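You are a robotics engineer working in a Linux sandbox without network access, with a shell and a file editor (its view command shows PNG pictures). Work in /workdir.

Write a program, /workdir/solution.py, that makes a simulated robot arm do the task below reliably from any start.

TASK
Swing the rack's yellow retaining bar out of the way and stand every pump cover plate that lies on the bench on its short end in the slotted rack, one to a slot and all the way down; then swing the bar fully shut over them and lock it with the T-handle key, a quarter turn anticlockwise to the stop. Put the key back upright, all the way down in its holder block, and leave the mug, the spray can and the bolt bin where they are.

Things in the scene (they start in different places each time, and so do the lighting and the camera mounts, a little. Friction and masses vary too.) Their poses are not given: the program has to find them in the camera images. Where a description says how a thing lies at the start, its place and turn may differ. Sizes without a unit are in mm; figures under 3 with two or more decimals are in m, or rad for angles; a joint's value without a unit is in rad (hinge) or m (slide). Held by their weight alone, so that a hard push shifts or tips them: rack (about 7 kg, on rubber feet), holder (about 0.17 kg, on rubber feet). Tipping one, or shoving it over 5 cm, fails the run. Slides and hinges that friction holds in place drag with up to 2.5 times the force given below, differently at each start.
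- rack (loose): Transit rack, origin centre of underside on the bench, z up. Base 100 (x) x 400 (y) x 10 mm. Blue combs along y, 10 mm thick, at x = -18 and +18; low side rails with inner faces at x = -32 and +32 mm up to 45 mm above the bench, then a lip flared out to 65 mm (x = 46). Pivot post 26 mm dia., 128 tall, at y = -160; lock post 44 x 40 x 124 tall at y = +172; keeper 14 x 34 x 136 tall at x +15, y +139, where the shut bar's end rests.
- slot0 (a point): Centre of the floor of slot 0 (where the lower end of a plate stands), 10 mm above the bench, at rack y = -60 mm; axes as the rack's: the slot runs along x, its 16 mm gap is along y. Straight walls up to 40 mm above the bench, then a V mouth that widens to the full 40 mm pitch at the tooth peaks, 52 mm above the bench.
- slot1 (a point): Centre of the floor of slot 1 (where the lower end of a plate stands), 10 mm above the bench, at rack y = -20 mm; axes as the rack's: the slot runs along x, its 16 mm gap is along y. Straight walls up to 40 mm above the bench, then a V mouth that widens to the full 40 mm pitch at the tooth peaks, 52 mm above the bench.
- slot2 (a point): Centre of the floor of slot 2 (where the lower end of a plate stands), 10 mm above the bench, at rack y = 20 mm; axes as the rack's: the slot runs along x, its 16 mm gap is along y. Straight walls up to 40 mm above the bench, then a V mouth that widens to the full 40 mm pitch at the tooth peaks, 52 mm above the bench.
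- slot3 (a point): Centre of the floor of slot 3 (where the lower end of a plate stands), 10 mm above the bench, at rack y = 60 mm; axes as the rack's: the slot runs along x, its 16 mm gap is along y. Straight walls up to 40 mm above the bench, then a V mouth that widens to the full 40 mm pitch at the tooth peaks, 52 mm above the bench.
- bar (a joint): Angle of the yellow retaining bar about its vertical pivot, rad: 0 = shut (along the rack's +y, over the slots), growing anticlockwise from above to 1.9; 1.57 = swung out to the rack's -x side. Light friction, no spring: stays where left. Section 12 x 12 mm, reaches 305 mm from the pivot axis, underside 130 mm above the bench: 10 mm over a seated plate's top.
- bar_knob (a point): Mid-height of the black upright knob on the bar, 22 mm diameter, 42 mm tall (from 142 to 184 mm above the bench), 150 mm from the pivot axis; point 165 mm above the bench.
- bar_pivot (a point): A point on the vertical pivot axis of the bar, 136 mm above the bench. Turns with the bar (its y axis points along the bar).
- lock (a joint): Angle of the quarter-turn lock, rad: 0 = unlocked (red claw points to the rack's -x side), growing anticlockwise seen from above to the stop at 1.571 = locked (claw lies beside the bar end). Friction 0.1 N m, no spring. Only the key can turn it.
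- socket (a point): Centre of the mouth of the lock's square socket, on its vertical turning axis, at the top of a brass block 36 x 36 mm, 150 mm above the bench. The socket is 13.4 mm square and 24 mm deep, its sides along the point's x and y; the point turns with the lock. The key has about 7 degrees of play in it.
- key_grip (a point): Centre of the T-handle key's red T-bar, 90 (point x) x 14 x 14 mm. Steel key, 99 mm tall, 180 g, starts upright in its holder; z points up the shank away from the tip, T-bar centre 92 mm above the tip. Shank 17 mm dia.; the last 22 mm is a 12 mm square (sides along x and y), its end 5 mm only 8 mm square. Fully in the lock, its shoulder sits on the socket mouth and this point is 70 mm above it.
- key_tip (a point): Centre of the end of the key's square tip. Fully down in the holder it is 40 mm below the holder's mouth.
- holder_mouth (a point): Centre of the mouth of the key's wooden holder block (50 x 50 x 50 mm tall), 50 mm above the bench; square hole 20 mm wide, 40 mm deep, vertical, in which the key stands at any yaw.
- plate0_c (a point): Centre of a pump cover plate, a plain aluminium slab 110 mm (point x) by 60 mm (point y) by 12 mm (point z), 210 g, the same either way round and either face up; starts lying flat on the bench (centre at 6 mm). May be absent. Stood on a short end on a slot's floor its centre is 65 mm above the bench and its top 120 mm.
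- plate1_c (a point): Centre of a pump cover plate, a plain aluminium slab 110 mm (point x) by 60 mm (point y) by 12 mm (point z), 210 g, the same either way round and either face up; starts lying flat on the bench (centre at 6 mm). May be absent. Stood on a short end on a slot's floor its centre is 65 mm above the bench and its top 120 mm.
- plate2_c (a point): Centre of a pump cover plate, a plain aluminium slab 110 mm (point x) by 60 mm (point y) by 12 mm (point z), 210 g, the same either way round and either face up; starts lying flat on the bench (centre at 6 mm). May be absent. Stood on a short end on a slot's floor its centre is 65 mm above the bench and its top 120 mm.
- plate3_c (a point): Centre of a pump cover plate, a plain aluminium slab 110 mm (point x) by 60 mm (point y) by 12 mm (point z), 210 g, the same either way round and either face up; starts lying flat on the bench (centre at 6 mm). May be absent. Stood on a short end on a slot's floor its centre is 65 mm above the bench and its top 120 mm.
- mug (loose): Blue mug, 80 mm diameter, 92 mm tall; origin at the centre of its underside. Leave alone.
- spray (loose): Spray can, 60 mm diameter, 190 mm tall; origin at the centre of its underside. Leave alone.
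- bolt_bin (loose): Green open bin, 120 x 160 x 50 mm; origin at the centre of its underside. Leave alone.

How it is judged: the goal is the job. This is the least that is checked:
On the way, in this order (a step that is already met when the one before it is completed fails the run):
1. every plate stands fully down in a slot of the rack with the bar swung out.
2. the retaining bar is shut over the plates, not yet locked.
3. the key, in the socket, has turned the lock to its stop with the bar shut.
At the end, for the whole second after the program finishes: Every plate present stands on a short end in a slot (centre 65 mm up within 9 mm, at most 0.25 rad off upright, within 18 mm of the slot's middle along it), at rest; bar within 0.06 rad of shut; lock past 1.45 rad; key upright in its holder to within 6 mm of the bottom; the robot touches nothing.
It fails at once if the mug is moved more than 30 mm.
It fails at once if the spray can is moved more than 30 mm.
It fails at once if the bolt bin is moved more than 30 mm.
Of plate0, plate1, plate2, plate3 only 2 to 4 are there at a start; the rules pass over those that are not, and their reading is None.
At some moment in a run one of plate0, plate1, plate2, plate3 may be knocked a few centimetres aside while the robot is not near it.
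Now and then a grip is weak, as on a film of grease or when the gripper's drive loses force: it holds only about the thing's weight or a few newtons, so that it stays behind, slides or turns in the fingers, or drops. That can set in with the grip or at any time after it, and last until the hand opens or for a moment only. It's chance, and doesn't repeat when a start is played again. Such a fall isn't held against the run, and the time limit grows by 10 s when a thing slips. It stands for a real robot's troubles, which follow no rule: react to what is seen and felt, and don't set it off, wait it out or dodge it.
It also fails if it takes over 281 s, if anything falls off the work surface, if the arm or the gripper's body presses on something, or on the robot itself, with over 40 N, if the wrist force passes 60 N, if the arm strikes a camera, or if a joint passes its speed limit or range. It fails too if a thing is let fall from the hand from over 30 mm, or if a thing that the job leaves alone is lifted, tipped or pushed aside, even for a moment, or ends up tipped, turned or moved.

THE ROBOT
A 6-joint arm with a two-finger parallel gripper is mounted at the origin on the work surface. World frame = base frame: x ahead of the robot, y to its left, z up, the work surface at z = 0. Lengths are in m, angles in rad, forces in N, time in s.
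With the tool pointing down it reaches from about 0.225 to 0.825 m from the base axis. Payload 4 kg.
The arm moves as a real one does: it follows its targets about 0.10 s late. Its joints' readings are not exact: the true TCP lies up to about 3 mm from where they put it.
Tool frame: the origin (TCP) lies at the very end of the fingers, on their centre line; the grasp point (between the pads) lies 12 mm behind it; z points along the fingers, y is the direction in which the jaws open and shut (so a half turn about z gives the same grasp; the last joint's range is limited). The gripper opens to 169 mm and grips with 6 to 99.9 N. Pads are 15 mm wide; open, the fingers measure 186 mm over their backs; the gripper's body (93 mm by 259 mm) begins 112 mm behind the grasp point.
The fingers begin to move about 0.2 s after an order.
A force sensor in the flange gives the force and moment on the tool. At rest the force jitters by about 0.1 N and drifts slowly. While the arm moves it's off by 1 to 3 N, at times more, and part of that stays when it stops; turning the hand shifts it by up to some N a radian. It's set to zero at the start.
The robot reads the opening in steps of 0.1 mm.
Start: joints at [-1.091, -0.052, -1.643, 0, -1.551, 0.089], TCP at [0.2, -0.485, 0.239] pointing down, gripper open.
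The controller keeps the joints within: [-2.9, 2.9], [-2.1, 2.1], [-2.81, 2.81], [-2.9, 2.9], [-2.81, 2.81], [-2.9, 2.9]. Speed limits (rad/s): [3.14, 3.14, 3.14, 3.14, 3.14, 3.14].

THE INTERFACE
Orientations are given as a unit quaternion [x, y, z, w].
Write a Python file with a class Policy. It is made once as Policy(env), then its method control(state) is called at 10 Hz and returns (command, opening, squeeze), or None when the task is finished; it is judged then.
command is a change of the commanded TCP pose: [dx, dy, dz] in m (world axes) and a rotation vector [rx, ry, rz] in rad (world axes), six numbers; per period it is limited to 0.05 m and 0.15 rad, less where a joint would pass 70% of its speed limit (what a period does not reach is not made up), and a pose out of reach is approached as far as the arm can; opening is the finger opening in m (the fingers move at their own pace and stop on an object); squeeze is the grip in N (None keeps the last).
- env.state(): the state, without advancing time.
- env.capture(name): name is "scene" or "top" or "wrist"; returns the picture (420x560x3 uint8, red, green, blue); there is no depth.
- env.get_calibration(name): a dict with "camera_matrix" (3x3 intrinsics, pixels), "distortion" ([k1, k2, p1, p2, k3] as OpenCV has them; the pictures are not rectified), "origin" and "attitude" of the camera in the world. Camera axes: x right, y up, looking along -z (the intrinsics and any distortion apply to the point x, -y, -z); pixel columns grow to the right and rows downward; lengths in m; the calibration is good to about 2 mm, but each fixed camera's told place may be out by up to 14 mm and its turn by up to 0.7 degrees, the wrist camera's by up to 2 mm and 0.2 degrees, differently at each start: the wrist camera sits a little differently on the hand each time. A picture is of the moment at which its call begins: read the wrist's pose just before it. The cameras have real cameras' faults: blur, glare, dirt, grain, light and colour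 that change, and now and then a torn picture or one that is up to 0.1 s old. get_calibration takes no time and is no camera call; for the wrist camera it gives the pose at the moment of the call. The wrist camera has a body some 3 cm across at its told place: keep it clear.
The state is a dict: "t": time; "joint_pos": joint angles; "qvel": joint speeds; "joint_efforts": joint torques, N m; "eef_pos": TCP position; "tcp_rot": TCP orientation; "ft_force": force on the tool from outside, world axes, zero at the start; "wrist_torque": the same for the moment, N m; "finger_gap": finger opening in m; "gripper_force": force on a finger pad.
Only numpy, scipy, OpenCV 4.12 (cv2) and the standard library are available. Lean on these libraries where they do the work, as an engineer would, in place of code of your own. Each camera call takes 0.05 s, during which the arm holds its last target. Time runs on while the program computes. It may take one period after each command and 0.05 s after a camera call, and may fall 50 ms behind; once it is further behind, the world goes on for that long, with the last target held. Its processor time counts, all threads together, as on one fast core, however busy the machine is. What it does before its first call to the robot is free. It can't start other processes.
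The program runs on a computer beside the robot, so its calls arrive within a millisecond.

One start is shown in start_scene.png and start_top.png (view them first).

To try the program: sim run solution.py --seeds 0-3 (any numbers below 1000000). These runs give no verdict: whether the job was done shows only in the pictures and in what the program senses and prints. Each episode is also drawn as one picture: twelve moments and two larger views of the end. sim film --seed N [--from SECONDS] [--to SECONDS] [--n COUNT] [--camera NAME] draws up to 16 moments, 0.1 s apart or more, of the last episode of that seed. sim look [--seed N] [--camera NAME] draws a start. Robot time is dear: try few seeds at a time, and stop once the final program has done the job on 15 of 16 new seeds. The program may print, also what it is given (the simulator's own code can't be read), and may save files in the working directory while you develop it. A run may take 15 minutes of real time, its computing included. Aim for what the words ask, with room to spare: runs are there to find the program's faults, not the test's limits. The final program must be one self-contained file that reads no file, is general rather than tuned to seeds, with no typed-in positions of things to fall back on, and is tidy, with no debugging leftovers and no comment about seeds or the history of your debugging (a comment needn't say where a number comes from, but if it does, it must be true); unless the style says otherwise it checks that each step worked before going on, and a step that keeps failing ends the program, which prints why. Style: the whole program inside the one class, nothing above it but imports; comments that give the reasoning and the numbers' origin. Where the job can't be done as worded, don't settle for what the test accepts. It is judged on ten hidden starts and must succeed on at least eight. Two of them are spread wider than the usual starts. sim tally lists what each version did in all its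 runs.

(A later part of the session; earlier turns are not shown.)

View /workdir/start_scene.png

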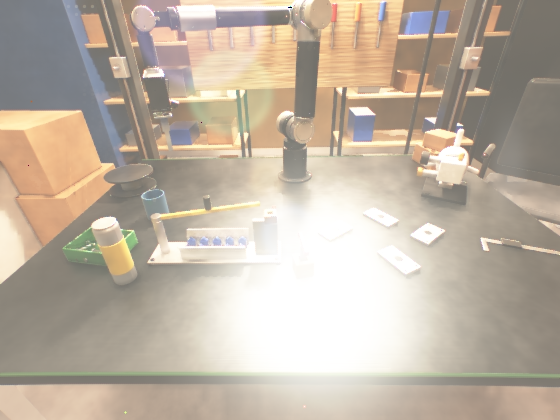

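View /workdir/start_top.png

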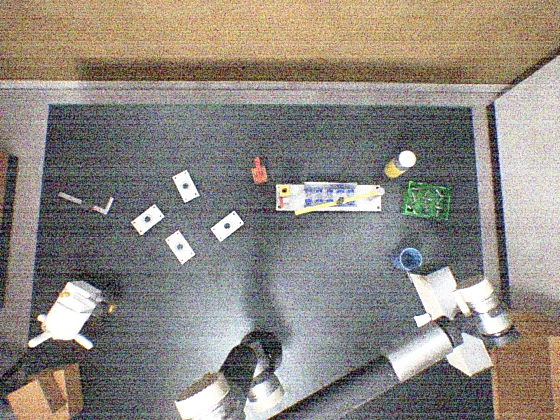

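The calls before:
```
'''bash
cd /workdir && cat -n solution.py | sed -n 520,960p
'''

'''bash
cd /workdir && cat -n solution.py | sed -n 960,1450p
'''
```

```text
   520	        self.say("dragging a plate into the open")
   521	        boxes = self.obstacles(self.plates)
   522	        face = self.apply(self.frame(spot), self.box_points((-0.055, 0.055), (-0.03, 0.03), (0, 0), 0.02))
   523	        ways = [np.linspace([0, 0], 0.1 * self.heading(a), 6) for a in np.radians(np.arange(0, 360, 20))]
   524	        ways.sort(key=lambda way: -sum(self.clearance(face + [*xy, 0], boxes).min() for xy in way))
   525	        yaws = np.arctan2(spot[1], spot[0]) + np.arange(-1.5, 1.6, 0.25)
   526	        for way, tilt, yaw in itertools.product(ways[:4], (0, 0.4, -0.4, 0.7, -0.7), yaws):
   527	            poses = np.array([[*(spot[:2] + xy), top + 0.002, yaw, tilt] for xy in way])
   528	            above = poses[0] + [0, 0, 0.02, 0, 0]
   529	            if self.allowed(poses, boxes, 0.0) and self.route(above, width=0.0) is not None:
   530	                break
   531	        else:
   532	            raise self.Failed("a plate can be neither gripped nor dragged where it lies")
   533	        yield from self.release(0.0)
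   534	        yield from self.travel(above)
   535	        if (yield from self.touch_down(0.035, speed=0.012)) is not None:
   536	            for pose in self.path([poses[-1]], speed=0.05):
   537	                yield self.step(np.r_[pose[:2], self.state["eef_pos"][2] - 0.0015, pose[3:]])
   538	        yield from self.move([self.pose + [0, 0, 0.04, 0, 0]])
   539	        yield from self.find_loose_plate(self.pose[:2])
   540	
   541	    def upright_pick(self, spot, holds, plates):
   542	        """(pose, width) of the first hold that is clear for a hand from above, or None. A hold
   543	        is (x, y, yaw, width) in the thing's frame; list the best balanced first. Beside the
   544	        rack's posts the hand may have to lean."""
   545	        boxes = self.obstacles(plates)
   546	        for tilt, (x, y, turn, width) in itertools.product((0.0, 0.4, -0.4, 0.75, -0.75), holds):
   547	            xy = (self.frame(spot) @ [x, y, 0, 1])[:2]
   548	            yaws = self.windings(spot[2] + turn, xy, period=np.pi)
   549	            for yaw in sorted(yaws, key=lambda yaw: abs(yaw - np.arctan2(xy[1], xy[0]))):
   550	                pick = np.r_[xy, 0.001 + self.PAD_HALF_WIDTH * abs(np.sin(tilt)), yaw, tilt]
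   551	                if self.allowed(np.array([pick, pick + [0, 0, 0.05, 0, 0]]), boxes, width + 0.02):
   552	                    return pick, width
   553	        return None
   554	
   555	    def shift(self, spot, pick, width, halves):
   556	        """Move a flat thing low over the bench to a free spot, which it may lie on either way
   557	        round if `halves` says so. Returns that spot, or None if the thing was lost."""
   558	        offset = np.linalg.inv(self.frame(spot)) @ self.frame(pick[[0, 1, 3]])
   559	        boxes = self.obstacles(self.plates)
   560	        for target, _ in self.free_spots(spot[:2], self.plates):
   561	            frames = [self.frame(target + [0, 0, half]) @ offset for half in halves]
   562	            puts = [np.r_[frame[:2, 3], pick[2], yaw, pick[4]] for frame in frames
   563	                    for yaw in self.windings(np.arctan2(frame[1, 0], frame[0, 0]), frame[:2, 3])]
   564	            puts = [put for put in puts if self.allowed(put[None], boxes, width + 0.02)]
   565	            if puts:
   566	                break
   567	        else:
   568	            raise self.Failed("there is no free spot on the bench")
   569	        put = min(puts, key=lambda put: abs(put[3] - pick[3]))
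   570	        self.opening = width + 0.02
   571	        lift = np.array([0, 0, 0.035, 0, 0])
   572	        yield from self.travel(pick + lift)
   573	        yield from self.move([pick + [0, 0, 0.004, 0, 0]], speed=0.12)
   574	        if (yield from self.touch_down(0.011)) is not None and (yield from self.grip(width)):
   575	            put[2] = self.pose[2] + 0.002
   576	            flat = self.box_points((-0.055, 0.055), (-0.04, 0.04), (0.006, 0.006), 0.02)
   577	            load = self.rotation(pick).inv().apply(self.apply(self.frame(spot), flat) - pick[:3])
   578	            yield from self.move([self.pose + lift], speed=0.15)
   579	            yield from self.travel(put + lift, load, width=width)
   580	            yield from self.move([put], speed=0.08, width=width)
   581	        kept = self.holding(width)
   582	        if not kept:
   583	            self.say("it has slipped out of the hand")
   584	        yield from self.let_go(width + 0.02)
   585	        return target if kept else None
   586	
   587	    # ------------------------------------------------------------------ the key
   588	
   589	    def lock_bar(self):
   590	        """Each round starts by seeing where the key is and how the lock stands, so the same
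   591	        steps carry on after a slip and confirm the end."""
   592	        where, straightened, rescues = "holder", False, 0
   593	        for _ in range(10):
   594	            where, proud = yield from self.find_key(where)
   595	            if where == "bench":
   596	                rescues += 1
   597	                if rescues > 4:
   598	                    raise self.Failed("the fallen key cannot be got back into its holder")
   599	                where = yield from self.rescue_key()
   600	                continue
   601	            if where == "holder":
   602	                # The hole is loose enough for the key to lean, which would put its tip astray.
   603	                straightened = not straightened and np.linalg.norm(self.key[:2] - self.holder[:2]) > 0.0035
   604	                if straightened:
   605	                    yield from self.straighten_key(proud)
   606	                    continue
   607	                socket, angle = yield from self.measure_lock()
   608	                self.say(f"lock at {angle:.2f} rad")
   609	                locked = angle > 1.52
   610	                if locked and not proud:
   611	                    return
   612	            if not (yield from self.grip_key(where, proud, self.SQUEEZE)):
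   613	                continue
   614	            grip_z = self.pose[2] - self.TBAR_TOP[where] - proud    # the TCP against the T-bar
   615	            if where == "holder" and not locked:
   616	                if (yield from self.carry_key(socket, 0.15, grip_z)):
   617	                    where = "socket"
   618	            if where == "socket":
   619	                if (yield from self.seat(self.TBAR_TOP["socket"] + grip_z, 0.014)) is not None:
   620	                    yield from self.turn_key()
   621	                if (yield from self.carry_key(self.holder, 0.05, grip_z)):
   622	                    where = "holder"
   623	            if where == "holder":
   624	                yield from self.put_key_home(self.TBAR_TOP["holder"] + grip_z, 0.014)
   625	            yield from self.let_go(0.04)
   626	        raise self.Failed("the bar could not be locked and the key put back")
   627	
   628	    def find_key(self, likely):
   629	        """Where the key is, and how far it stands proud of being fully down there."""
   630	        spots = {"holder": self.holder, "socket": np.r_[self.on_rack(0, self.LOCK_Y), self.rack[2]]}
   631	        places = sorted(self.TBAR_TOP, key=lambda where: where != likely)
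   632	        for again, where in itertools.product((False, True), places):
   633	            top = self.TBAR_TOP[where]
   634	            if where == "bench":
   635	                views = yield from self.survey(again)
   636	                keys = self.find_tbars(views, top) or self.find_tbars(views, self.KEY_HEIGHT)
   637	                keys = [key for key in keys if again or all(
   638	                    np.linalg.norm(key[:2] - spot[:2]) > 0.03 for spot in spots.values())]
   639	                if keys:
   640	                    self.key = keys[0]
   641	                    self.say("the key has fallen on the bench")
   642	                    return where, 0.0
   643	                continue
   644	            self.opening = 0.1
   645	            spot = spots[where]
   646	            yaw = self.nearest_yaw(spot[2], spot[:2], np.pi)
   647	            view = yield from self.look_at([*spot[:2], top], yaw, 0.29, -0.2 * again, 0.2 * again)
   648	            if where == "holder":
   649	                self.measure_holder(view)
   650	            for seen in self.find_tbars([view], top, around=spot):
   651	                found, score = self.fit_tbar(view, seen, top, height_spread=0.02)
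   652	                if score > 0.6 and np.linalg.norm(found[:2] - spot[:2]) < 0.03 and -0.015 < found[3] < 0.03:
   653	                    self.key = found[:3]
   654	                    # The T-bar's length in the picture gives its height to a few mm only.
   655	                    return where, found[3] if found[3] > 0.011 else 0.0
   656	        raise self.Failed("the key is lost")
   657	
   658	    def measure_holder(self, view):
   659	        """The holder is light and may have been nudged, so its place is renewed when seen."""
   660	        for spot, score in self.find([view], self.holder_layers, 0.003, np.radians(np.arange(0, 90, 10)),
   661	                                     0.5, self.level_fit(self.holder_edges, 0.05), around=self.holder):
   662	            if score > 0.55 and np.linalg.norm(spot[:2] - self.holder[:2]) < 0.05:
   663	                self.holder = spot
   664	                return
   665	
   666	    def straighten_key(self, proud):
   667	        """Lead the T-bar over the hole in a light grip; let go, the key settles on its flat tip."""
   668	        self.say("the key leans in its holder")
   669	        if (yield from self.grip_key("holder", proud, 6.0)):
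   670	            yield from self.move([np.r_[self.holder[:2], self.pose[2:]]], speed=0.02)
   671	            yield from self.wait(3)
   672	            yield from self.let_go(0.04)
   673	
   674	    def measure_lock(self):
   675	        """The socket's spot, from the brass block, and the lock's angle. The block looks the
   676	        same every quarter turn; the red claw tells which quarter it is in."""
   677	        centre = self.on_rack(0, self.LOCK_Y)
   678	        yaw = self.nearest_yaw(self.rack[2], centre, np.pi / 2)
   679	        for tilt, ahead in ((0.0, 0.0), (0.2, 0.15), (-0.2, -0.1)):     # other glare, other pixels
   680	            view = yield from self.look_at([*centre, 0.15], yaw, 0.29, tilt, ahead)
   681	            angles = np.arange(-0.1, 1.7, 0.04)
   682	            # Seen in pictures: the claw lies 12 mm off the axis and reaches past 50 mm.
   683	            claw = np.array([[x, 0.012, 0] for x in np.linspace(-0.05, -0.025, 10)])
   684	            redness = [self.sample(view, self.RED, self.apply(
   685	                self.frame(np.r_[centre, self.rack[2] + a], 0.142), claw)).mean() for a in angles]
   686	            rough = angles[np.argmax(uniform_filter1d(redness, 5))]
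   687	            socket, score = self.fit(self.socket_edges, [view], lambda p, view: self.frame(p),
   688	                                     np.r_[centre, self.rack[2] + rough], [0.005, 0.005, 0.3])
   689	            if score > 0.6:
   690	                return socket, socket[2] - self.rack[2]
   691	        raise self.Failed("the lock's socket is not to be seen")
   692	
   693	    def grip_key(self, where, proud, squeeze):
   694	        """Grip the T-bar across its middle, the finger ends short of the thicker shank."""
   695	        top = self.TBAR_TOP[where] + proud
   696	        yaws = self.windings(self.key[2], self.key[:2], np.pi)
   697	        # In the socket, start from where joint 6 has room for the turn.
   698	        middle = np.arctan2(self.key[1], self.key[0]) - (0.8 if where == "socket" else 0)
   699	        pose = np.r_[self.key[:2], top - 0.0115, min(yaws, key=lambda yaw: abs(yaw - middle)), 0]
   700	        self.opening = 0.04
   701	        yield from self.travel(pose + [0, 0, 0.035, 0, 0])
   702	        for raised in (0.0, 0.003):
   703	            yield from self.move([pose + [0, 0, raised, 0, 0]], speed=0.1)
   704	            # Close lightly first: the key and its holder are drawn to the jaws' middle.
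   705	            if (yield from self.grip(0.0145, squeeze=min(squeeze, 20.0), tolerance=0.0015)):
   706	                self.squeeze = squeeze
   707	                yield from self.wait(2)
   708	                return True
   709	            yield from self.release(0.04)
   710	        self.say("the grip missed the key")
   711	        yield from self.move([pose + [0, 0, 0.04, 0, 0]])
   712	        return False
   713	
   714	    def carry_key(self, spot, mouth, grip_z):
   715	        """Draw the key straight out and bring its tip to just above the mouth at `spot`. Says
   716	        whether it got there; if the grip goes weak while the tip is in, it is put back down."""
   717	        hang = self.KEY_HEIGHT + grip_z     # from the TCP down to the tip
   718	        start = self.pose
   719	        yield from self.move([start + [0, 0, 0.012, 0, 0]], speed=0.08, width=0.014)
   720	        if self.holding(0.014) and not self.grip_is_weak():
   721	            middle = np.arctan2(spot[1], spot[0]) - 0.5     # leaves joint 6 room for the turn
   722	            yaw = min(self.windings(spot[2], spot[:2], np.pi / 2), key=lambda a: abs(a - middle))
   723	            goal = np.r_[spot[:2], mouth + hang + 0.008, yaw, 0]
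   724	            load = np.array([[0, 0, z] for z in np.linspace(0, hang, 8)]
   725	                            + [[x, 0, 0] for x in np.linspace(-0.045, 0.045, 6)])
   726	            yield from self.move([start + [0, 0, 0.06, 0, 0]], speed=0.2, width=0.014)
   727	            yield from self.travel(goal + [0, 0, 0.015, 0, 0], load, width=0.014, with_key=False)
   728	            yield from self.move([goal], speed=0.08, width=0.014)
   729	            if self.holding(0.014):
   730	                return True
   731	        else:
   732	            yield from self.move([start + [0, 0, 0.002, 0, 0]], speed=0.05, width=0.014)
   733	        self.say("the key has slipped")
   734	        return False
   735	
   736	    def put_key_home(self, home_z, width):
   737	        """Seat the key in its holder. With its tip well inside it can be let go even if it is
   738	        not quite down: the next round sees that and presses it home."""
   739	        yield from self.seat(home_z, width)
   740	        if self.holding(width) and self.pose[2] > home_z + 0.025:
   741	            raise self.Failed("the key does not go into its holder")
   742	
   743	    def turn_key(self):
   744	        """Turn until the stop is felt, then unwind into the play so that the key comes free."""
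   745	        yield from self.wait(2)
   746	        rest, start = self.state["wrist_torque"][2], self.pose[3]
   747	        turn = np.array([0, 0, 0, 1.0, 0])
   748	        # The lock's friction is 0.25 N m at most. Besides the quarter turn the hand has to
   749	        # take up the key's play and the give of the pads, some 20 degrees together.
   750	        while (self.holding(0.014) and rest - self.state["wrist_torque"][2] < 0.55
   751	               and self.pose[3] - start < np.radians(120)):
   752	            yield self.step(self.pose + turn * (0.05 if self.pose[3] - start < 1.6 else 0.02))
   753	        for _ in range(16):
   754	            yield self.step(self.pose - 0.025 * turn)
   755	            if rest - self.state["wrist_torque"][2] < 0.08:
   756	                break
   757	
   758	    def rescue_key(self):
   759	        """Get a fallen key back into its holder. Returns where it should be afterwards."""
   760	        self.opening = 0.169
   761	        yaw = self.nearest_yaw(self.key[2], self.key[:2], np.pi)
   762	        view = yield from self.look_at([*self.key[:2], 0.015], yaw, 0.4, ahead=0.05)
   763	        # It can land on its flat tip and stay standing; its T-bar then looks a quarter longer.
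   764	        fits = [self.fit_tbar(view, spot, top, height_spread=0.05)[0] + [0, 0, 0, top]
   765	                for top in (self.KEY_HEIGHT, self.TBAR_TOP["bench"])
   766	                for spot in self.find_tbars([view], top, around=self.key)]
   767	        if not fits:
   768	            return "bench"
   769	        self.key = fits[0][:3]
   770	        if fits[0][3] < 0.06:
   771	            self.key = self.fit_tbar(view, self.key, self.TBAR_TOP["bench"])[0][:3]
   772	            return (yield from self.stand_key_up(view))
   773	        top = self.KEY_HEIGHT
   774	        floors = [[*self.rack, 0.05, 0.2, 1], [*self.holder, 0.02, 0.02, 1]]
   775	        if self.clearance(np.r_[self.key[:2], 0], floors) == 0:
   776	            top += 0.01                 # the rack's base and the holder's floor are both 10 mm up
   777	        if (yield from self.grip_key("holder", top - self.TBAR_TOP["holder"], self.SQUEEZE)):
   778	            grip_z = self.pose[2] - top
   779	            if (yield from self.carry_key(self.holder, 0.05, grip_z)):
   780	                yield from self.put_key_home(self.TBAR_TOP["holder"] + grip_z, 0.014)
   781	            yield from self.let_go(0.04)
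   782	        return "holder"
   783	
   784	    def stand_key_up(self, view):
   785	        """Take a lying key by the ends of its T-bar and stand it in its holder, as a plate is
   786	        stood in its slot."""
   787	        def contrast(heading):
   788	            """The shank lies on the side where a strip stands out from the bench beside it."""
   789	            strips = np.array([self.box_points((0.015, 0.065), (y, y), (0, 0), 0.003)
   790	                               for y in np.linspace(-0.016, 0.016, 17)])
   791	            frame = self.frame([*self.key[:2], heading], 0.01)
   792	            grey = self.sample(view, self.GREY, self.apply(frame, strips))
   793	            return np.abs(np.diff(np.median(grey, axis=1))).sum()
   794	
   795	        heading = max((self.key[2] + np.pi / 2, self.key[2] - np.pi / 2), key=contrast)
   796	        ahead = self.heading(heading)
   797	        boxes = self.obstacles([], with_key=False)
   798	        picks = self.usable_picks(self.key[:2] + 0.004 * ahead, heading, 0.11, boxes)
   799	        if not picks:
   800	            middle = np.r_[self.key[:2] + 0.039 * ahead, heading]
   801	            holds = ((-0.012, 0, 0, 0.017), (0.01, 0, 0, 0.017), (-0.039, 0, 0, 0.09),   # shank, T-bar
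   802	                     (-0.039, 0.03, np.pi / 2, 0.014), (-0.039, -0.03, np.pi / 2, 0.014))
   803	            grip = self.upright_pick(middle, holds, [])
   804	            if grip is None:
   805	                raise self.Failed("the fallen key cannot be gripped where it lies")
   806	            yield from self.shift(middle, *grip, halves=(0,))
   807	            return "bench"
   808	        self.opening = 0.11
   809	        yield from self.travel(self.backed_off(picks[0], 0.08))
   810	        held = yield from self.pick_tilted(picks[0], 0.09, 0.088, 0.008)    # its tip
   811	        if held is None:
   812	            return "bench"
   813	        yield from self.move([self.pose + [0, 0, 0.03, 0, 0]], speed=0.1)
   814	        load = np.linspace([0, 0, 0], [held[0], 0, held[1]], 8)
   815	        for yaw in sorted(self.windings(self.holder[2], self.holder[:2], np.pi / 4),
   816	                          key=lambda yaw: abs(yaw - self.pose[3])):
   817	            home = self.placing_pose(held, np.r_[self.holder[:2], 0.01], yaw)
   818	            poses = self.route(home + [0, 0, 0.065, 0, 0], load, width=0.09, with_key=False)
   819	            if poses is not None and self.allowed(np.array([home, self.backed_off(home, 0.04)]), boxes, 0.11):
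   820	                break
   821	        else:
   822	            raise self.Failed("the holder cannot be reached with a tilted hand")
   823	        yield from self.follow(poses, width=0.09)
   824	        yield from self.move([home + [0, 0, 0.046, 0, 0]], speed=0.08, width=0.09)
   825	        yield from self.put_key_home(home[2], 0.09)
   826	        yield from self.let_go(0.11)
   827	        return "holder"
   828	
   829	    # ------------------------------------------------------------------ grip and touch
   830	
   831	    def holding(self, width, tolerance=0.005):
   832	        return abs(self.state["finger_gap"] - width) < tolerance
   833	
   834	    def grip_is_weak(self):
   835	        return self.state["gripper_force"] < 0.7 * self.squeeze
   836	
   837	    def grip(self, width, squeeze=SQUEEZE, tolerance=0.003):
   838	        self.opening, self.squeeze = 0.0, squeeze
   839	        yield from self.wait_for_fingers()
   840	        return self.holding(width, tolerance)
   841	
   842	    def release(self, opening):
   843	        self.opening = opening
   844	        yield from self.wait_for_fingers()
   845	        self.squeeze = self.SQUEEZE
   846	
   847	    def let_go(self, opening):
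   848	        yield from self.release(opening)
   849	        yield from self.move([self.backed_off(self.pose, 0.04)])
   850	
   851	    def wait_for_fingers(self):
   852	        yield from self.wait(3)         # they start 0.2 s after the order
   853	        for _ in range(25):
   854	            gap = self.state["finger_gap"]
   855	            yield from self.wait(1)
   856	            if abs(self.state["finger_gap"] - gap) < 0.0003:
   857	                return
   858	
   859	    def rest_force(self):
   860	        """The force reading at rest: its zero shifts with every move."""
   861	        yield from self.wait(3)
   862	        return self.state["ft_force"].copy()
   863	
   864	    def touch_down(self, depth, speed=0.008):
   865	        """Lower the hand until it is held up, and rest 1 mm above that. Returns the TCP's
   866	        height at the contact, or None if there is none within `depth`."""
   867	        rest = yield from self.rest_force()
   868	        sag = self.pose[2] - self.state["eef_pos"][2]
   869	        lowest = self.pose[2] - depth
   870	        while self.pose[2] > lowest:
   871	            before = self.state["eef_pos"][2]
   872	            yield self.step(self.pose - [0, 0, 0.1 * speed, 0, 0])
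   873	            z = self.state["eef_pos"][2]
   874	            force = (self.state["ft_force"] - rest)[2]
   875	            if force > 8 or (force > 3 and before - z < 0.05 * speed):
   876	                yield self.step(np.r_[self.pose[:2], z + sag + 0.001, self.pose[3:]])
   877	                return z
   878	        return None
   879	
   880	    def seat(self, home_z, width):
   881	        """Lower the held thing into its slot or hole until the TCP is at home_z.
   882	
   883	        The arm gives like a spring of about 8 N/mm (measured on the bench), so the push is
   884	        bounded by how far the target may lead the measured TCP. The hand yields to side
   885	        forces, and if the thing is stopped short it spirals outwards under a light push
   886	        until the thing drops in. Returns how far above home_z it ended, or None if it was
   887	        lost or would not go in.
   888	        """
   889	        rest = yield from self.rest_force()
   890	        sag = self.pose[:3] - self.state["eef_pos"]
   891	        centre, spiral, stopped_at = self.pose[:2].copy(), 0.0, None
   892	        heights = []
   893	        for _ in range(350):
   894	            if not self.holding(width):
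   895	                return None
   896	            tcp = self.state["eef_pos"] + sag
   897	            force = self.state["ft_force"] - rest
   898	            heights.append(tcp[2])
   899	            left = tcp[2] - home_z
   900	            stalled = len(heights) > 4 and heights[-3] - tcp[2] < 0.0004
   901	            if (stalled and left < 0.007) or left < -0.007:
   902	                yield self.step(np.r_[tcp[:2], tcp[2] + 0.0003, self.pose[3:]])
   903	                return left
   904	            if stopped_at is not None and tcp[2] < stopped_at - 0.002:
   905	                centre, spiral, stopped_at = tcp[:2].copy(), 0.0, None
   906	            elif stopped_at is None and stalled:
   907	                stopped_at = tcp[2]
   908	            radius = 0.0
   909	            if stopped_at is None:
   910	                side = np.linalg.norm(force[:2])
   911	                if side > 2:
   912	                    centre += force[:2] / side * min(0.001, 0.00015 * (side - 2))
   913	                lead = 0.001 if left < 0.004 or force[2] > 15 else 0.0025
   914	            else:
   915	                # Sideways the arm is much softer, and friction takes up the first 1.5 mm.
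   916	                radius = 0.0015 * (1 + spiral / (2 * np.pi))
   917	                spiral += min(0.7, 0.0014 / radius)
   918	                lead = 0.0007
   919	                if radius > 0.0105:
   920	                    break
   921	            aside = centre + radius * self.heading(spiral) - tcp[:2]
   922	            aside *= min(1.0, 0.007 / (np.linalg.norm(aside) + 1e-9))
   923	            yield self.step(np.r_[tcp[:2] + aside, max(self.pose[2] - 0.002, tcp[2] - lead),
   924	                                  self.pose[3:]])
   925	        yield self.step(np.r_[self.state["eef_pos"] + sag, self.pose[3:]])
   926	        return None
   927	
   928	    # ------------------------------------------------------------------ motion
   929	
   930	    def step(self, pose):
   931	        """The command that takes the target from where it is to `pose`."""
   932	        rot = self.rotation(pose)
   933	        delta = np.r_[pose[:3] - self.sent_pos, (rot * self.sent_rot.inv()).as_rotvec()]
   934	        self.pose, self.sent_pos, self.sent_rot = pose.copy(), pose[:3].copy(), rot
   935	        return delta
   936	
   937	    def align_target(self):
   938	        """Commands are changes of a target that cannot be read; at rest in free air it is the TCP."""
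   939	        state = self.env.state()
   940	        self.sent_pos, self.sent_rot = state["eef_pos"].copy(), Rotation.from_quat(state["tcp_rot"])
   941	
   942	    def wait(self, periods):
   943	        for _ in range(periods):
   944	            yield self.step(self.pose)
   945	
   946	    def path(self, waypoints, speed):
   947	        """One pose per period through the waypoints, smoothed over 0.4 s."""
   948	        corners = np.vstack([self.pose, *waypoints])
   949	        poses = np.vstack([np.linspace(a, b, 10, endpoint=False)
   950	                           for a, b in zip(corners, corners[1:])] + [corners[-1]])
   951	        legs = np.diff(poses, axis=0)
   952	        periods = np.max([np.linalg.norm(legs[:, :3], axis=1) / (0.1 * speed),
   953	                          np.linalg.norm(legs[:, 3:], axis=1) / 0.13,
   954	                          np.abs(np.diff(self.joints(poses), axis=0)).max(axis=1) / 0.15], axis=0)
   955	        clock = np.r_[0, np.cumsum(periods + 1e-6)]
   956	        ticks = np.linspace(0, clock[-1], int(np.ceil(clock[-1])) + 1)
   957	        poses = np.column_stack([np.interp(ticks, clock, column) for column in poses.T])
   958	        padded = np.pad(poses, ((1, 2), (0, 0)), mode="edge")
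   959	        return uniform_filter1d(padded, 4, axis=0, mode="nearest", origin=-1)[:-1]
   960
```

```text
   960	
   961	    def follow(self, poses, width=None):
   962	        """Run along the poses. With `width`, stop at once if the held thing is lost."""
   963	        rest = self.state["ft_force"].copy()
   964	        for pose in poses:
   965	            if width is not None and not self.holding(width):
   966	                return
   967	            yield self.step(pose)
   968	            if np.linalg.norm(self.state["ft_force"] - rest) > 40:
   969	                raise self.Failed("the hand has run into something")
   970	
   971	    def move(self, waypoints, speed=0.25, width=None):
   972	        yield from self.follow(self.path(waypoints, speed), width)
   973	
   974	    def travel(self, goal, load=None, width=None, with_key=True):
   975	        """Go to `goal` by the lowest of a few routes that is within reach and clear."""
   976	        if width is not None and not self.holding(width):
   977	            return
   978	        poses = self.route(goal, load, width, with_key)
   979	        if poses is None:
   980	            raise self.Failed(f"no clear way from {self.pose.round(3)} to {goal.round(3)}")
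   981	        yield from self.follow(poses, width)
   982	
   983	    def route(self, goal, load=None, width=None, with_key=True):
   984	        boxes = self.obstacles(self.plates, with_key=with_key)
   985	        opening = self.opening if width is None else width
   986	        routes = [[goal]]
   987	        for z, level in itertools.product((0.13, 0.17, 0.22, 0.27, 0.32), (False, True)):
   988	            ends = [np.r_[p[:2], max(z, p[2]), p[3], 0 if level else p[4]] for p in (self.pose, goal)]
   989	            middle = np.mean(ends, axis=0)
   990	            middle[:2] *= max(1.0, 0.4 / np.linalg.norm(middle[:2]))    # round the base
   991	            routes.append([ends[0], middle, ends[1], goal])
   992	        for waypoints in routes:
   993	            poses = self.path(waypoints, 0.35 if width is None else 0.3)
   994	            if (self.allowed(poses, boxes, opening, load, leaving=True)
   995	                    and np.abs(np.diff(self.joints(poses), axis=0)).max(initial=0) < self.JOINT_STEP):
   996	                return poses
   997	        return None
   998	
   999	    def backed_off(self, pose, distance):
  1000	        return np.r_[self.rotation(pose).apply([0, 0, -distance]) + pose[:3], pose[3:]]
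  1001	
  1002	    def windings(self, yaw, xy, period=2 * np.pi):
  1003	        """The yaws, a whole number of periods from `yaw`, that joint 6 might reach at xy."""
  1004	        yaws = yaw + period * np.arange(-6, 7)
  1005	        return list(yaws[np.abs(yaws - np.arctan2(xy[1], xy[0])) < 2.9])
  1006	
  1007	    def nearest_yaw(self, yaw, xy, period):
  1008	        """Of the equivalent yaws, the one that leaves joint 6 nearest its middle."""
  1009	        return min(self.windings(yaw, xy, period), key=lambda a: abs(a - np.arctan2(xy[1], xy[0])))
  1010	
  1011	    def joints(self, poses):
  1012	        """Joint angles for the poses, elbow up. The wrist's sideways offset depends on joint 4,
  1013	        so the closed form for a spherical wrist is iterated."""
  1014	        tool = self.rotation(poses)
  1015	        wrist = poses[:, :3] - tool.apply([0, 0, self.WRIST_TO_TCP])
  1016	        a, b, end = self.UPPER_ARM, self.FOREARM, wrist
  1017	        for _ in range(6):
  1018	            r, h = np.hypot(end[:, 0], end[:, 1]), end[:, 2] - self.SHOULDER_Z
  1019	            q1 = np.arctan2(end[:, 1], end[:, 0]) - self.ELBOW_OFFSET / r
  1020	            bend = np.arccos(np.clip((r * r + h * h - a * a - b * b) / (2 * a * b), -1, 1))
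  1021	            q2 = np.arctan2(r, h) - np.arctan2(b * np.sin(bend), a + b * np.cos(bend))
  1022	            forearm = Rotation.from_euler("ZY", np.c_[q1, q2 + bend])
  1023	            q4, q5, q6 = (forearm.inv() * tool).as_euler("ZYZ").T
  1024	            end = wrist + self.WRIST_OFFSET * forearm.apply(np.c_[-np.sin(q4), np.cos(q4), 0 * q4])
  1025	        about = q1 - poses[:, 3] - 0.5 * q4
  1026	        return np.c_[q1, q2, -bend, q4, -q5, about + self.wrapped(q6 + np.pi - about)]
  1027	
  1028	    # ------------------------------------------------------------------ clearance
  1029	
  1030	    def allowed(self, poses, boxes, opening, load=None, leaving=False):
  1031	        """Are the poses within reach and clear? When `leaving` the first of them, a margin that
  1032	        it has already used up does not forbid the rest, so long as they make it no worse."""
  1033	        q = self.joints(poses)
  1034	        wrist = poses[:, :3] - self.rotation(poses).apply([0, 0, self.WRIST_TO_TCP])
  1035	        spare = np.c_[q - self.JOINT_MIN, self.JOINT_MAX - q, np.hypot(wrist[:, 0], wrist[:, 1]) - 0.24]
  1036	        if np.any(spare < (np.minimum(0, spare[0] - 0.01) if leaving else 0)):
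  1037	            return False
  1038	        room = self.room(poses, boxes, opening, load)
  1039	        return room.min() > (min(0, room[0] - 0.001) if leaving else 0)
  1040	
  1041	    def room(self, poses, boxes, opening, load=None):
  1042	        """For each pose, the least distance from hand and load to a box, less their margins."""
  1043	        balls = [self.hand_balls]
  1044	        for side in (1, -1):
  1045	            balls.append((self.finger_balls + [0, opening / 2, 0, 0]) * [1, side, 1, 1])
  1046	        if load is not None:
  1047	            balls.append(np.c_[load, np.full(len(load), 0.015)])
  1048	        balls = np.vstack(balls)
  1049	        points = balls[:, :3] @ self.rotation(poses).as_matrix().transpose(0, 2, 1) + poses[:, None, :3]
  1050	        return np.min(self.clearance(points, boxes) - balls[:, 3], axis=1)
  1051	
  1052	    @staticmethod
  1053	    def clearance(points, boxes):
  1054	        least = np.full(points.shape[:-1], np.inf)
  1055	        for x, y, yaw, half_x, half_y, top in boxes:
  1056	            dx, dy, c, s = points[..., 0] - x, points[..., 1] - y, np.cos(yaw), np.sin(yaw)
  1057	            least = np.minimum(least, np.maximum(np.abs(c * dx + s * dy) - half_x, 0) ** 2
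  1058	                               + np.maximum(np.abs(c * dy - s * dx) - half_y, 0) ** 2
  1059	                               + np.maximum(points[..., 2] - top, 0) ** 2)
  1060	        return np.sqrt(least)
  1061	
  1062	    def obstacles(self, plates, with_key=True):
  1063	        """Boxes that stand on the bench, as [x, y, yaw, half x, half y, top]."""
  1064	        # The robot's own base, and the corner to its left that the workshop's gear takes up.
  1065	        boxes = [[0, 0, 0, 0.13, 0.13, 0.6], [0.1, 0.7, 0, 0.21, 0.23, 0.27]]
  1066	        boxes += [[*spot, 0.055, 0.03, 0.012] for spot in plates]
  1067	        if self.holder is None:
  1068	            return boxes
  1069	        parts = [(0, 0, 0.05, 0.2, 0.014), (0, 0, 0.048, 0.1, 0.065),      # base, rails
  1070	                 (0, self.LOCK_Y, 0.022, 0.022, 0.15), (0.015, 0.139, 0.007, 0.017, 0.136),
  1071	                 (-0.035, self.LOCK_Y + 0.008, 0.025, 0.012, 0.144),       # the open claw
  1072	                 # The mug, can and bin stand round the pivot end: keep above the can there.
  1073	                 (0.0, -0.45, 0.45, 0.25, 0.19), (0.27, -0.17, 0.2, 0.03, 0.19)]
  1074	        parts += [(0, y, 0.03, 0.008, 0.12) for y in self.SLOTS_Y[:self.racked]]
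  1075	        boxes += [[*self.on_rack(x, y), self.rack[2], *size] for x, y, *size in parts]
  1076	        boxes += [[*self.on_bar(self.bar, 0.145), self.rack[2] + self.bar, 0.01, 0.16, 0.146],
  1077	                  [*self.on_bar(self.bar, self.KNOB_RADIUS), 0, 0.011, 0.011, 0.184],
  1078	                  [*self.holder, 0.033, 0.033, 0.05]]
  1079	        if with_key and np.linalg.norm(self.key[:2] - self.holder[:2]) < 0.03:
  1080	            boxes.append([*self.key, 0.045, 0.009, 0.109])
  1081	        return boxes
  1082	
  1083	    def plate_points(self, held):
  1084	        return self.apply(self.held_frame(held),
  1085	                          self.box_points((-0.055, 0.055), (-0.03, 0.03), (0, 0), 0.02))
  1086	
  1087	    # ------------------------------------------------------------------ seeing
  1088	
  1089	    def look(self):
  1090	        """A view from the wrist camera at rest. The median of three pictures drops a torn one."""
  1091	        yield from self.wait(3)
  1092	        told, state = self.env.get_calibration("wrist"), self.env.state()
  1093	        a, b, c = (self.env.capture("wrist") for _ in range(3))
  1094	        picture = np.maximum(np.minimum(a, b), np.minimum(np.maximum(a, b), c))
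  1095	        r, g, b = cv2.split(cv2.GaussianBlur(picture.astype(np.float32), (0, 0), 0.8))
  1096	        tool = np.eye(4)
  1097	        tool[:3, :3], tool[:3, 3] = Rotation.from_quat(state["tcp_rot"]).as_matrix(), state["eef_pos"]
  1098	        return SimpleNamespace(
  1099	            # The second term of red leaves out the orange of the wooden holder.
  1100	            channels=cv2.merge([(r + g + b) / 3, np.maximum(np.minimum(r - g, r - 2 * g + b), 0),
  1101	                                np.minimum(r, g) - b, np.maximum(b - np.maximum(r, g), 0)]),
  1102	            axes=Rotation.from_quat(told["attitude"]).as_matrix() * [1, -1, -1],
  1103	            origin=told["origin"] + tool[:3, :3] @ self.mount_error,
  1104	            matrix=told["camera_matrix"], tool=tool)
  1105	
  1106	    def look_at(self, point, yaw, distance, tilt=0.0, ahead=0.0, picture=True):
  1107	        """Look at a point from `distance` away along the tool's axis, with the camera forward of
  1108	        it by the share `ahead` of that. If that pose cannot be had, one near it will do."""
  1109	        for further, forward, lean in ((0, 0, 0), (0.05, 0, 0), (0, 0, 0.2), (0, 0, -0.2), (-0.06, 0, 0),
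  1110	                                       (0.1, 0, 0), (0, 0.1, -0.3), (0.15, 0, 0), (0, -0.1, 0.3)):
  1111	            pose = np.r_[point, yaw, tilt + lean]
  1112	            pose[:3] -= self.rotation(pose).apply(
  1113	                self.camera + np.array([-ahead - forward, 0, 1]) * (distance + further))
  1114	            poses = self.route(pose)
  1115	            if poses is not None:
  1116	                yield from self.follow(poses)
  1117	                return (yield from self.look()) if picture else None
  1118	        raise self.Failed(f"no clear view of {np.round(point, 3)}")
  1119	
  1120	    @staticmethod
  1121	    def project(view, points):
  1122	        """Pixels of world points; the wrist camera has no distortion."""
  1123	        rays = (points - view.origin) @ (view.axes @ view.matrix.T)
  1124	        return rays[..., :2] / np.maximum(rays[..., 2:], 1e-3)
  1125	
  1126	    def sample(self, view, channel, points):
  1127	        pixels = self.project(view, points).astype(np.float32)
  1128	        picture = view.channels[:self.LAST_ROW, :, channel]
  1129	        return cv2.remap(picture, pixels[None] if pixels.ndim == 2 else pixels, None, cv2.INTER_LINEAR,
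  1130	                         borderValue=float(np.median(picture[::8, ::8])))
  1131	
  1132	    def search(self, view, layers, cell, yaws, threshold, around=None):
  1133	        """Rough spots of a thing, best first. Each of its layers (channel, height, template)
  1134	        is correlated with the picture as redrawn on the level plane at that height."""
  1135	        if around is None:
  1136	            ray = view.axes @ np.linalg.solve(view.matrix, [280, self.LAST_ROW / 2, 1])
  1137	            centre, half = (view.origin - ray * view.origin[2] / ray[2])[:2], 0.5
  1138	        else:
  1139	            centre, half = around[:2], 0.15
  1140	        n = int(half / cell)
  1141	        x, y = np.meshgrid(*[cell * np.arange(-n, n + 1)] * 2)
  1142	        # A faint grain keeps the correlation defined where the picture is burnt out.
  1143	        grain = np.random.default_rng(0).normal(0, 0.5, x.shape).astype(np.float32)
  1144	        planes = [self.sample(view, channel, np.dstack([x + centre[0], y + centre[1], 0 * x + z])) + grain
  1145	                  for channel, z, _ in layers]
  1146	        scores = []
  1147	        for yaw in yaws:
  1148	            turn = cv2.getRotationMatrix2D((n, n), np.degrees(yaw), 1)
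  1149	            total = np.zeros_like(grain)
  1150	            for plane, (_, _, template) in zip(planes, layers):
  1151	                rows, columns = template.shape[0] // 2, template.shape[1] // 2
  1152	                turned = cv2.warpAffine(plane, turn, x.shape, borderMode=cv2.BORDER_REFLECT)
  1153	                total[rows:-rows, columns:-columns] += cv2.matchTemplate(
  1154	                    turned, template, cv2.TM_CCOEFF_NORMED) / len(layers)
  1155	            scores.append(cv2.warpAffine(total, turn, x.shape, flags=cv2.WARP_INVERSE_MAP))
  1156	        best, which = np.max(scores, axis=0), np.argmax(scores, axis=0)
  1157	        peaks = np.argwhere((best == maximum_filter(best, int(0.05 / cell))) & (best > threshold))
  1158	        peaks = sorted(map(tuple, peaks), key=lambda peak: -best[peak])[:8]
  1159	        return [np.r_[centre + [x[peak], y[peak]], yaws[which[peak]]] for peak in peaks]
  1160	
  1161	    def fit(self, edges, views, place, guess, spread):
  1162	        """Fit a model's edges to the pictures. place(parameters, view) is the model's frame
  1163	        and `spread` how far each parameter may plausibly be from the guess. Returns the
  1164	        parameters and the share of the model's edge points that an edge was found on."""
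  1165	        points, tangents, normals, (channels, either) = *np.split(edges[:, :9], 3, axis=1), edges[:, 9:].T
  1166	        guess, rows = np.array(guess, float), np.arange(len(edges))
  1167	        found = guess
  1168	
  1169	        def misses(p):
  1170	            return np.concatenate([((self.project(view, self.apply(place(p, view), points))
  1171	                                     - target) * normal).sum(axis=1)
  1172	                                   for view, target, normal, _ in matches])
  1173	
  1174	        for reach in (9, 5, 4):
  1175	            matches, offsets = [], np.arange(-reach, reach + 0.1, 0.25)
  1176	            for view in views:
  1177	                frame = place(found, view)
  1178	                pixel, along, out = (self.project(view, self.apply(frame, points + 0.001 * shift))
  1179	                                     for shift in (0, tangents, normals))
  1180	                normal = (along - pixel)[:, ::-1] * [1, -1]
  1181	                normal *= (np.sign((normal * (out - pixel)).sum(axis=1))
  1182	                           / (np.linalg.norm(normal, axis=1) + 1e-9))[:, None]
  1183	                line = (pixel[:, None] + offsets[:, None] * normal[:, None]).astype(np.float32)
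  1184	                profile = cv2.remap(view.channels, line, None, cv2.INTER_CUBIC)[rows, :, channels.astype(int)]
  1185	                fall = -uniform_filter1d(np.gradient(profile, 0.25, axis=1), 3, axis=1)
  1186	                fall = np.where(either[:, None], np.abs(fall), fall)
  1187	                peak = np.argmax(fall * np.exp(-0.5 * (offsets / reach) ** 2), axis=1)
  1188	                visible = np.all((pixel > 4) & (pixel < [555, self.LAST_ROW]), axis=1)
  1189	                matches.append((view, pixel + offsets[peak, None] * normal, normal,
  1190	                                visible & (fall[rows, peak] > 0.7)))
  1191	            usable = np.concatenate([match[3] for match in matches])
  1192	            found = least_squares(lambda p: np.r_[misses(p)[usable], 0.5 * (p - guess) / spread], found,
  1193	                                  loss="cauchy", f_scale=reach / 6, x_scale=spread, max_nfev=8).x
  1194	        return found, np.mean(usable & (np.abs(misses(found)) < 1.5))
  1195	
  1196	    def find(self, views, layers, cell, yaws, threshold, refine, around=None):
  1197	        """(spot, score) of each distinct thing that matches a model, best first.
  1198	        refine(view, rough spot) fits the model's edges."""
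  1199	        results = [refine(view, rough) for view in views
  1200	                   for rough in self.search(view, layers, cell, yaws, threshold, around)]
  1201	        distinct = []
  1202	        for spot, score in sorted(results, key=lambda result: -result[1]):
  1203	            if all(np.linalg.norm(spot[:2] - other[:2]) > 0.04 for other, _ in distinct):
  1204	                distinct.append((spot, score))
  1205	        return distinct
  1206	
  1207	    def level_fit(self, edges, z):
  1208	        """A `refine` for a model that lies level at height z."""
  1209	        return lambda view, rough: self.fit(edges, [view], lambda p, view: self.frame(p, z), rough,
  1210	                                            [0.01, 0.01, 0.2])
  1211	
  1212	    def fit_tbar(self, view, rough, top, height_spread=1e-5):
  1213	        """[x, y, yaw, height above `top`] of the T-bar, and the score. Its width is left free:
  1214	        a side face shows when the key leans or is seen from aside."""
  1215	        found, score = self.fit(
  1216	            self.tbar_edges, [view], lambda p, view: self.frame(p, top + p[3]) @ np.diag([1, p[4], 1, 1]),
  1217	            np.r_[rough[:3], 0, 1], [0.01, 0.01, 0.2, height_spread, 0.05])
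  1218	        return found[:4], score * (0.8 < found[4] < 1.5)
  1219	
  1220	    def find_rack(self, views):
  1221	        found = self.find(views, self.rack_layers, 0.005, np.radians(np.arange(-90, 91, 5)), 0.35,
  1222	                          self.level_fit(self.rack_edges, 0.0))
  1223	        return found[0][0] if found and found[0][1] > 0.4 else None
  1224	
  1225	    def find_plates(self, views, around=None):
  1226	        found = self.find(views, self.plate_layers, 0.004, np.radians(np.arange(0, 180, 12)), 0.5,
  1227	                          self.level_fit(self.plate_edges, 0.006), around)
  1228	        rack = [] if self.rack is None else [[*self.rack, 0.05, 0.2, 1]]
  1229	        # Grain alone can put an edge under a little over half of the points.
  1230	        return [spot for spot, score in found
  1231	                if score > 0.69 and self.clearance(np.r_[spot[:2], 0], rack) > 0.01]
  1232	
  1233	    def find_propped_plate(self, views):
  1234	        """(spot, height of its middle) of a fallen plate with an end up on something, or None."""
  1235	        def place(p, view):
  1236	            frame = self.frame(p, p[3])
  1237	            frame[:3, :3] = Rotation.from_euler("ZYX", p[[2, 4, 5]]).as_matrix()
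  1238	            return frame
  1239	
  1240	        best, best_score = None, 0.75
  1241	        for view in views:
  1242	            for rough in self.search(view, self.plate_layers, 0.004, np.radians(np.arange(0, 180, 12)), 0.45):
  1243	                for pitch in (-0.2, 0.2):
  1244	                    found, score = self.fit(self.plate_edges, [view], place, [*rough, 0.014, pitch, 0],
  1245	                                            [0.01, 0.01, 0.2, 0.005, 0.2, 0.2])
  1246	                    if score > best_score and found[3] < 0.04:
  1247	                        best, best_score = (found[:3], found[3] + 0.006), score
  1248	        return best
  1249	
  1250	    def find_tbars(self, views, top, around=None):
  1251	        """Spots of the key's T-bar, supposing its upper face to be at height `top`."""
  1252	        found = self.find(views, [(self.RED, top - 0.004, self.tbar_template)], 0.003,
  1253	                          np.radians(np.arange(0, 180, 10)), 0.65,
  1254	                          lambda view, rough: self.fit_tbar(view, rough, top), around)
  1255	
  1256	        def red_all_along(spot, view):
  1257	            """The lock's claw is as red but half as long; colour fringes are long but faint."""
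  1258	            line = self.apply(self.frame(spot, top), np.linspace([-0.038, 0, 0], [0.038, 0, 0], 20))
  1259	            red, grey = self.sample(view, self.RED, line), self.sample(view, self.GREY, line)
  1260	            return np.percentile(red, 10) > max(0.4 * red.max(), 0.25 * grey.mean())
  1261	
  1262	        return [spot[:3] for spot, score in found
  1263	                if score > 0.6 and any(red_all_along(spot, view) for view in views)]
  1264	
  1265	    def bar_angle(self, view):
  1266	        """The direction from the pivot in which the picture is yellowest, if any is."""
  1267	        angles = np.arange(-0.1, 2.0, 0.005)
  1268	        radii = np.r_[np.linspace(0.05, 0.125, 15), np.linspace(0.175, 0.28, 20)]   # not the knob
  1269	        fan = np.stack([-np.outer(np.sin(angles), radii), self.PIVOT_Y + np.outer(np.cos(angles), radii),
  1270	                        np.full((len(angles), len(radii)), 0.14)], axis=-1)
  1271	        yellow = self.sample(view, self.YELLOW, self.apply(self.frame(self.rack), fan)).mean(axis=1)
  1272	        if yellow.max() - np.median(yellow) < 10:
  1273	            return None
  1274	        return angles[np.argmax(uniform_filter1d(yellow, 11))]
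  1275	
  1276	    # ------------------------------------------------------------------ models
  1277	
  1278	    def make_models(self):
  1279	        """Shapes to look for and to keep clear. Sizes are the task's; the markings (bolt heads,
  1280	        the plates' ring and dots, the socket's chamfer) were measured in wrist pictures."""
  1281	        def outline(x, y, z, half_x, half_y, channel, sign=1, step=0.005):
  1282	            """Edge points as rows of place, tangent, normal, channel and a flag. The channel
  1283	            falls along the normal, or, with the flag set, may go either way."""
  1284	            rows = []
  1285	            for side in (1, -1):
  1286	                rows += [[x + u, y + side * half_y, z, 1, 0, 0, 0, side * sign, 0, channel, 0]
  1287	                         for u in np.linspace(0.002 - half_x, half_x - 0.002, int(2 * half_x / step))]
  1288	                rows += [[x + side * half_x, y + u, z, 0, 1, 0, side * sign, 0, 0, channel, 0]
  1289	                         for u in np.linspace(0.002 - half_y, half_y - 0.002, int(2 * half_y / step))]
  1290	            return np.array(rows)
  1291	
  1292	        def dark_disc(x, y, z, radius, count):
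  1293	            return np.array([[x + radius * c, y + radius * s, z, -s, c, 0, -c, -s, 0, self.GREY, 0]
  1294	                             for c, s in self.heading(2 * np.pi * np.arange(count) / count).T])
  1295	
  1296	        def template(cell, half_x, half_y, paint):
  1297	            """paint(x, y) on cells, each the mean of 3 x 3 samples."""
  1298	            nx, ny = int(half_x / cell), int(half_y / cell)
  1299	            x, y = np.meshgrid(*(np.arange(-3 * n - 1, 3 * n + 2) * cell / 3 for n in (nx, ny)))
  1300	            return cv2.resize(paint(x, y).astype(np.float32), (2 * nx + 1, 2 * ny + 1),
  1301	                              interpolation=cv2.INTER_AREA)
  1302	
  1303	        corners = list(itertools.product((1, -1), repeat=2))
  1304	        either_way = np.eye(11)[10]
  1305	        rim = outline(0, 0, 0.006, 0.055, 0.03, self.GREY)
  1306	        marks = np.vstack([dark_disc(0, 0, 0.006, 0.011, 20), dark_disc(0, 0, 0.006, 0.02, 16) + either_way]
  1307	                          + [dark_disc(0.046 * i, 0.021 * j, 0.006, 0.004, 10) for i, j in corners])
  1308	        self.plate_edges = np.vstack([rim, marks])
  1309	        # Upright, a plate may be darker than the bench; in a slot, its lower end is hidden.
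  1310	        self.held_plate_edges = np.vstack([rim[::2] + either_way, marks])
  1311	        self.racked_plate_edges = marks[marks[:, 0] < 0.012]
  1312	        self.plate_layers = [(self.GREY, 0.012, template(0.004, 0.065, 0.04, lambda x, y: (
  1313	            ((abs(x) < 0.055) & (abs(y) < 0.03))
  1314	            - 0.25 * (np.hypot(x, y) < 0.02) - 0.4 * (np.hypot(x, y) < 0.011))))]
  1315	
  1316	        base = outline(0, 0, 0.01, 0.05, 0.2, self.GREY)
  1317	        self.rack_edges = np.vstack(
  1318	            [base[np.abs(base[:, 1]) > 0.115],          # the rails hide the middle
  1319	             outline(0, self.LOCK_Y, 0.15, 0.0084, 0.0084, self.GREY, -1, 0.003)]
  1320	            + [dark_disc(0.038 * i, 0.188 * j, 0.012, 0.006, 10) for i, j in corners])
  1321	        self.rack_layers = [(channel, z, template(0.005, 0.07, 0.22, paint)) for channel, z, paint in (
  1322	            (self.GREY, 0.01, lambda x, y: (abs(x) < 0.05) & (abs(y) < 0.2)),
  1323	            (self.BLUE, 0.04, lambda x, y: (abs(abs(x) - 0.018) < 0.006) & (abs(y) < 0.093)
  1324	             & (abs((y + 0.02) % 0.04 - 0.02) < 0.013)),
  1325	            (self.YELLOW, 0.15, lambda x, y: (abs(x) < 0.018) & (abs(y - self.LOCK_Y) < 0.018)))]
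  1326	        self.socket_edges = np.vstack([outline(0, 0, 0.15, 0.018, 0.018, self.YELLOW, 1, 0.003),
  1327	                                       outline(0, 0, 0.15, 0.0084, 0.0084, self.GREY, -1, 0.003)])
  1328	        self.holder_edges = outline(0, 0, 0, 0.025, 0.025, self.YELLOW, 1, 0.003)
  1329	        self.holder_layers = [(self.YELLOW, 0.05, template(0.003, 0.036, 0.036, lambda x, y: (
  1330	            np.maximum(abs(x), abs(y)) < 0.025) & (np.maximum(abs(x), abs(y)) > 0.01)))]
  1331	        self.tbar_edges = outline(0, 0, 0, 0.045, 0.007, self.RED, 1, 0.0025)
  1332	        self.tbar_template = template(0.003, 0.06, 0.022, lambda x, y: (abs(x) < 0.045) & (abs(y) < 0.008))
  1333	
  1334	        # The hand as balls [x, y, z, radius] in the tool frame; a radius includes the margin.
  1335	        body = self.box_points((-0.0465, 0.0465), (-0.13, 0.13), (-0.214, -0.124), 0.024)
  1336	        body = body[(np.abs(body[:, 0]) > 0.046) | (np.abs(body[:, 1]) > 0.129) | (body[:, 2] > -0.125)]
  1337	        self.hand_balls = np.vstack([np.c_[body, np.full(len(body), 0.011)],
  1338	                                     [0.073, 0.024, -0.224, 0.035],     # the camera
  1339	                                     [[0, 0, z, 0.075] for z in (-0.27, -0.33, -0.39)]])
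  1340	        # A finger, from its pad outwards: 8.5 mm thick at the end, with a generous taper.
  1341	        self.finger_balls = np.array([[x, y, -z, 0.003] for z in np.arange(0, 0.121, 0.01)
  1342	                                      for x in (-0.0075 - 0.1 * z, 0.0075 + 0.1 * z)
  1343	                                      for y in (0, 0.0085 + 0.2 * z)])
  1344	
  1345	    # ------------------------------------------------------------------ geometry
  1346	
  1347	    @staticmethod
  1348	    def rotation(pose):
  1349	        yaw, tilt = pose[..., 3], pose[..., 4]
  1350	        return Rotation.from_euler("ZXY", np.stack([yaw, np.full_like(yaw, np.pi), tilt], axis=-1))
  1351	
  1352	    @staticmethod
  1353	    def frame(spot, z=0.0):
  1354	        c, s = np.cos(spot[2]), np.sin(spot[2])
  1355	        return np.array([[c, -s, 0, spot[0]], [s, c, 0, spot[1]], [0, 0, 1, z], [0, 0, 0, 1]])
  1356	
  1357	    @staticmethod
  1358	    def held_frame(held):
  1359	        """A held plate's frame in the tool's: x to its free end, z out of the camera's side."""
  1360	        c, s = np.cos(held[2]), np.sin(held[2])
  1361	        return np.array([[s, 0, c, held[0]], [0, -1, 0, 0], [c, 0, -s, held[1]], [0, 0, 0, 1]])
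  1362	
  1363	    @staticmethod
  1364	    def apply(frame, points):
  1365	        return points @ frame[:3, :3].T + frame[:3, 3]
  1366	
  1367	    @staticmethod
  1368	    def heading(yaw):
  1369	        return np.array([np.cos(yaw), np.sin(yaw)])
  1370	
  1371	    @staticmethod
  1372	    def wrapped(angle):
  1373	        return (angle + np.pi) % (2 * np.pi) - np.pi
  1374	
  1375	    @staticmethod
  1376	    def box_points(xs, ys, zs, step):
  1377	        axes = [np.linspace(a, b, int(np.ceil((b - a) / step)) + 1) for a, b in (xs, ys, zs)]
  1378	        return np.array(list(itertools.product(*axes)))
```

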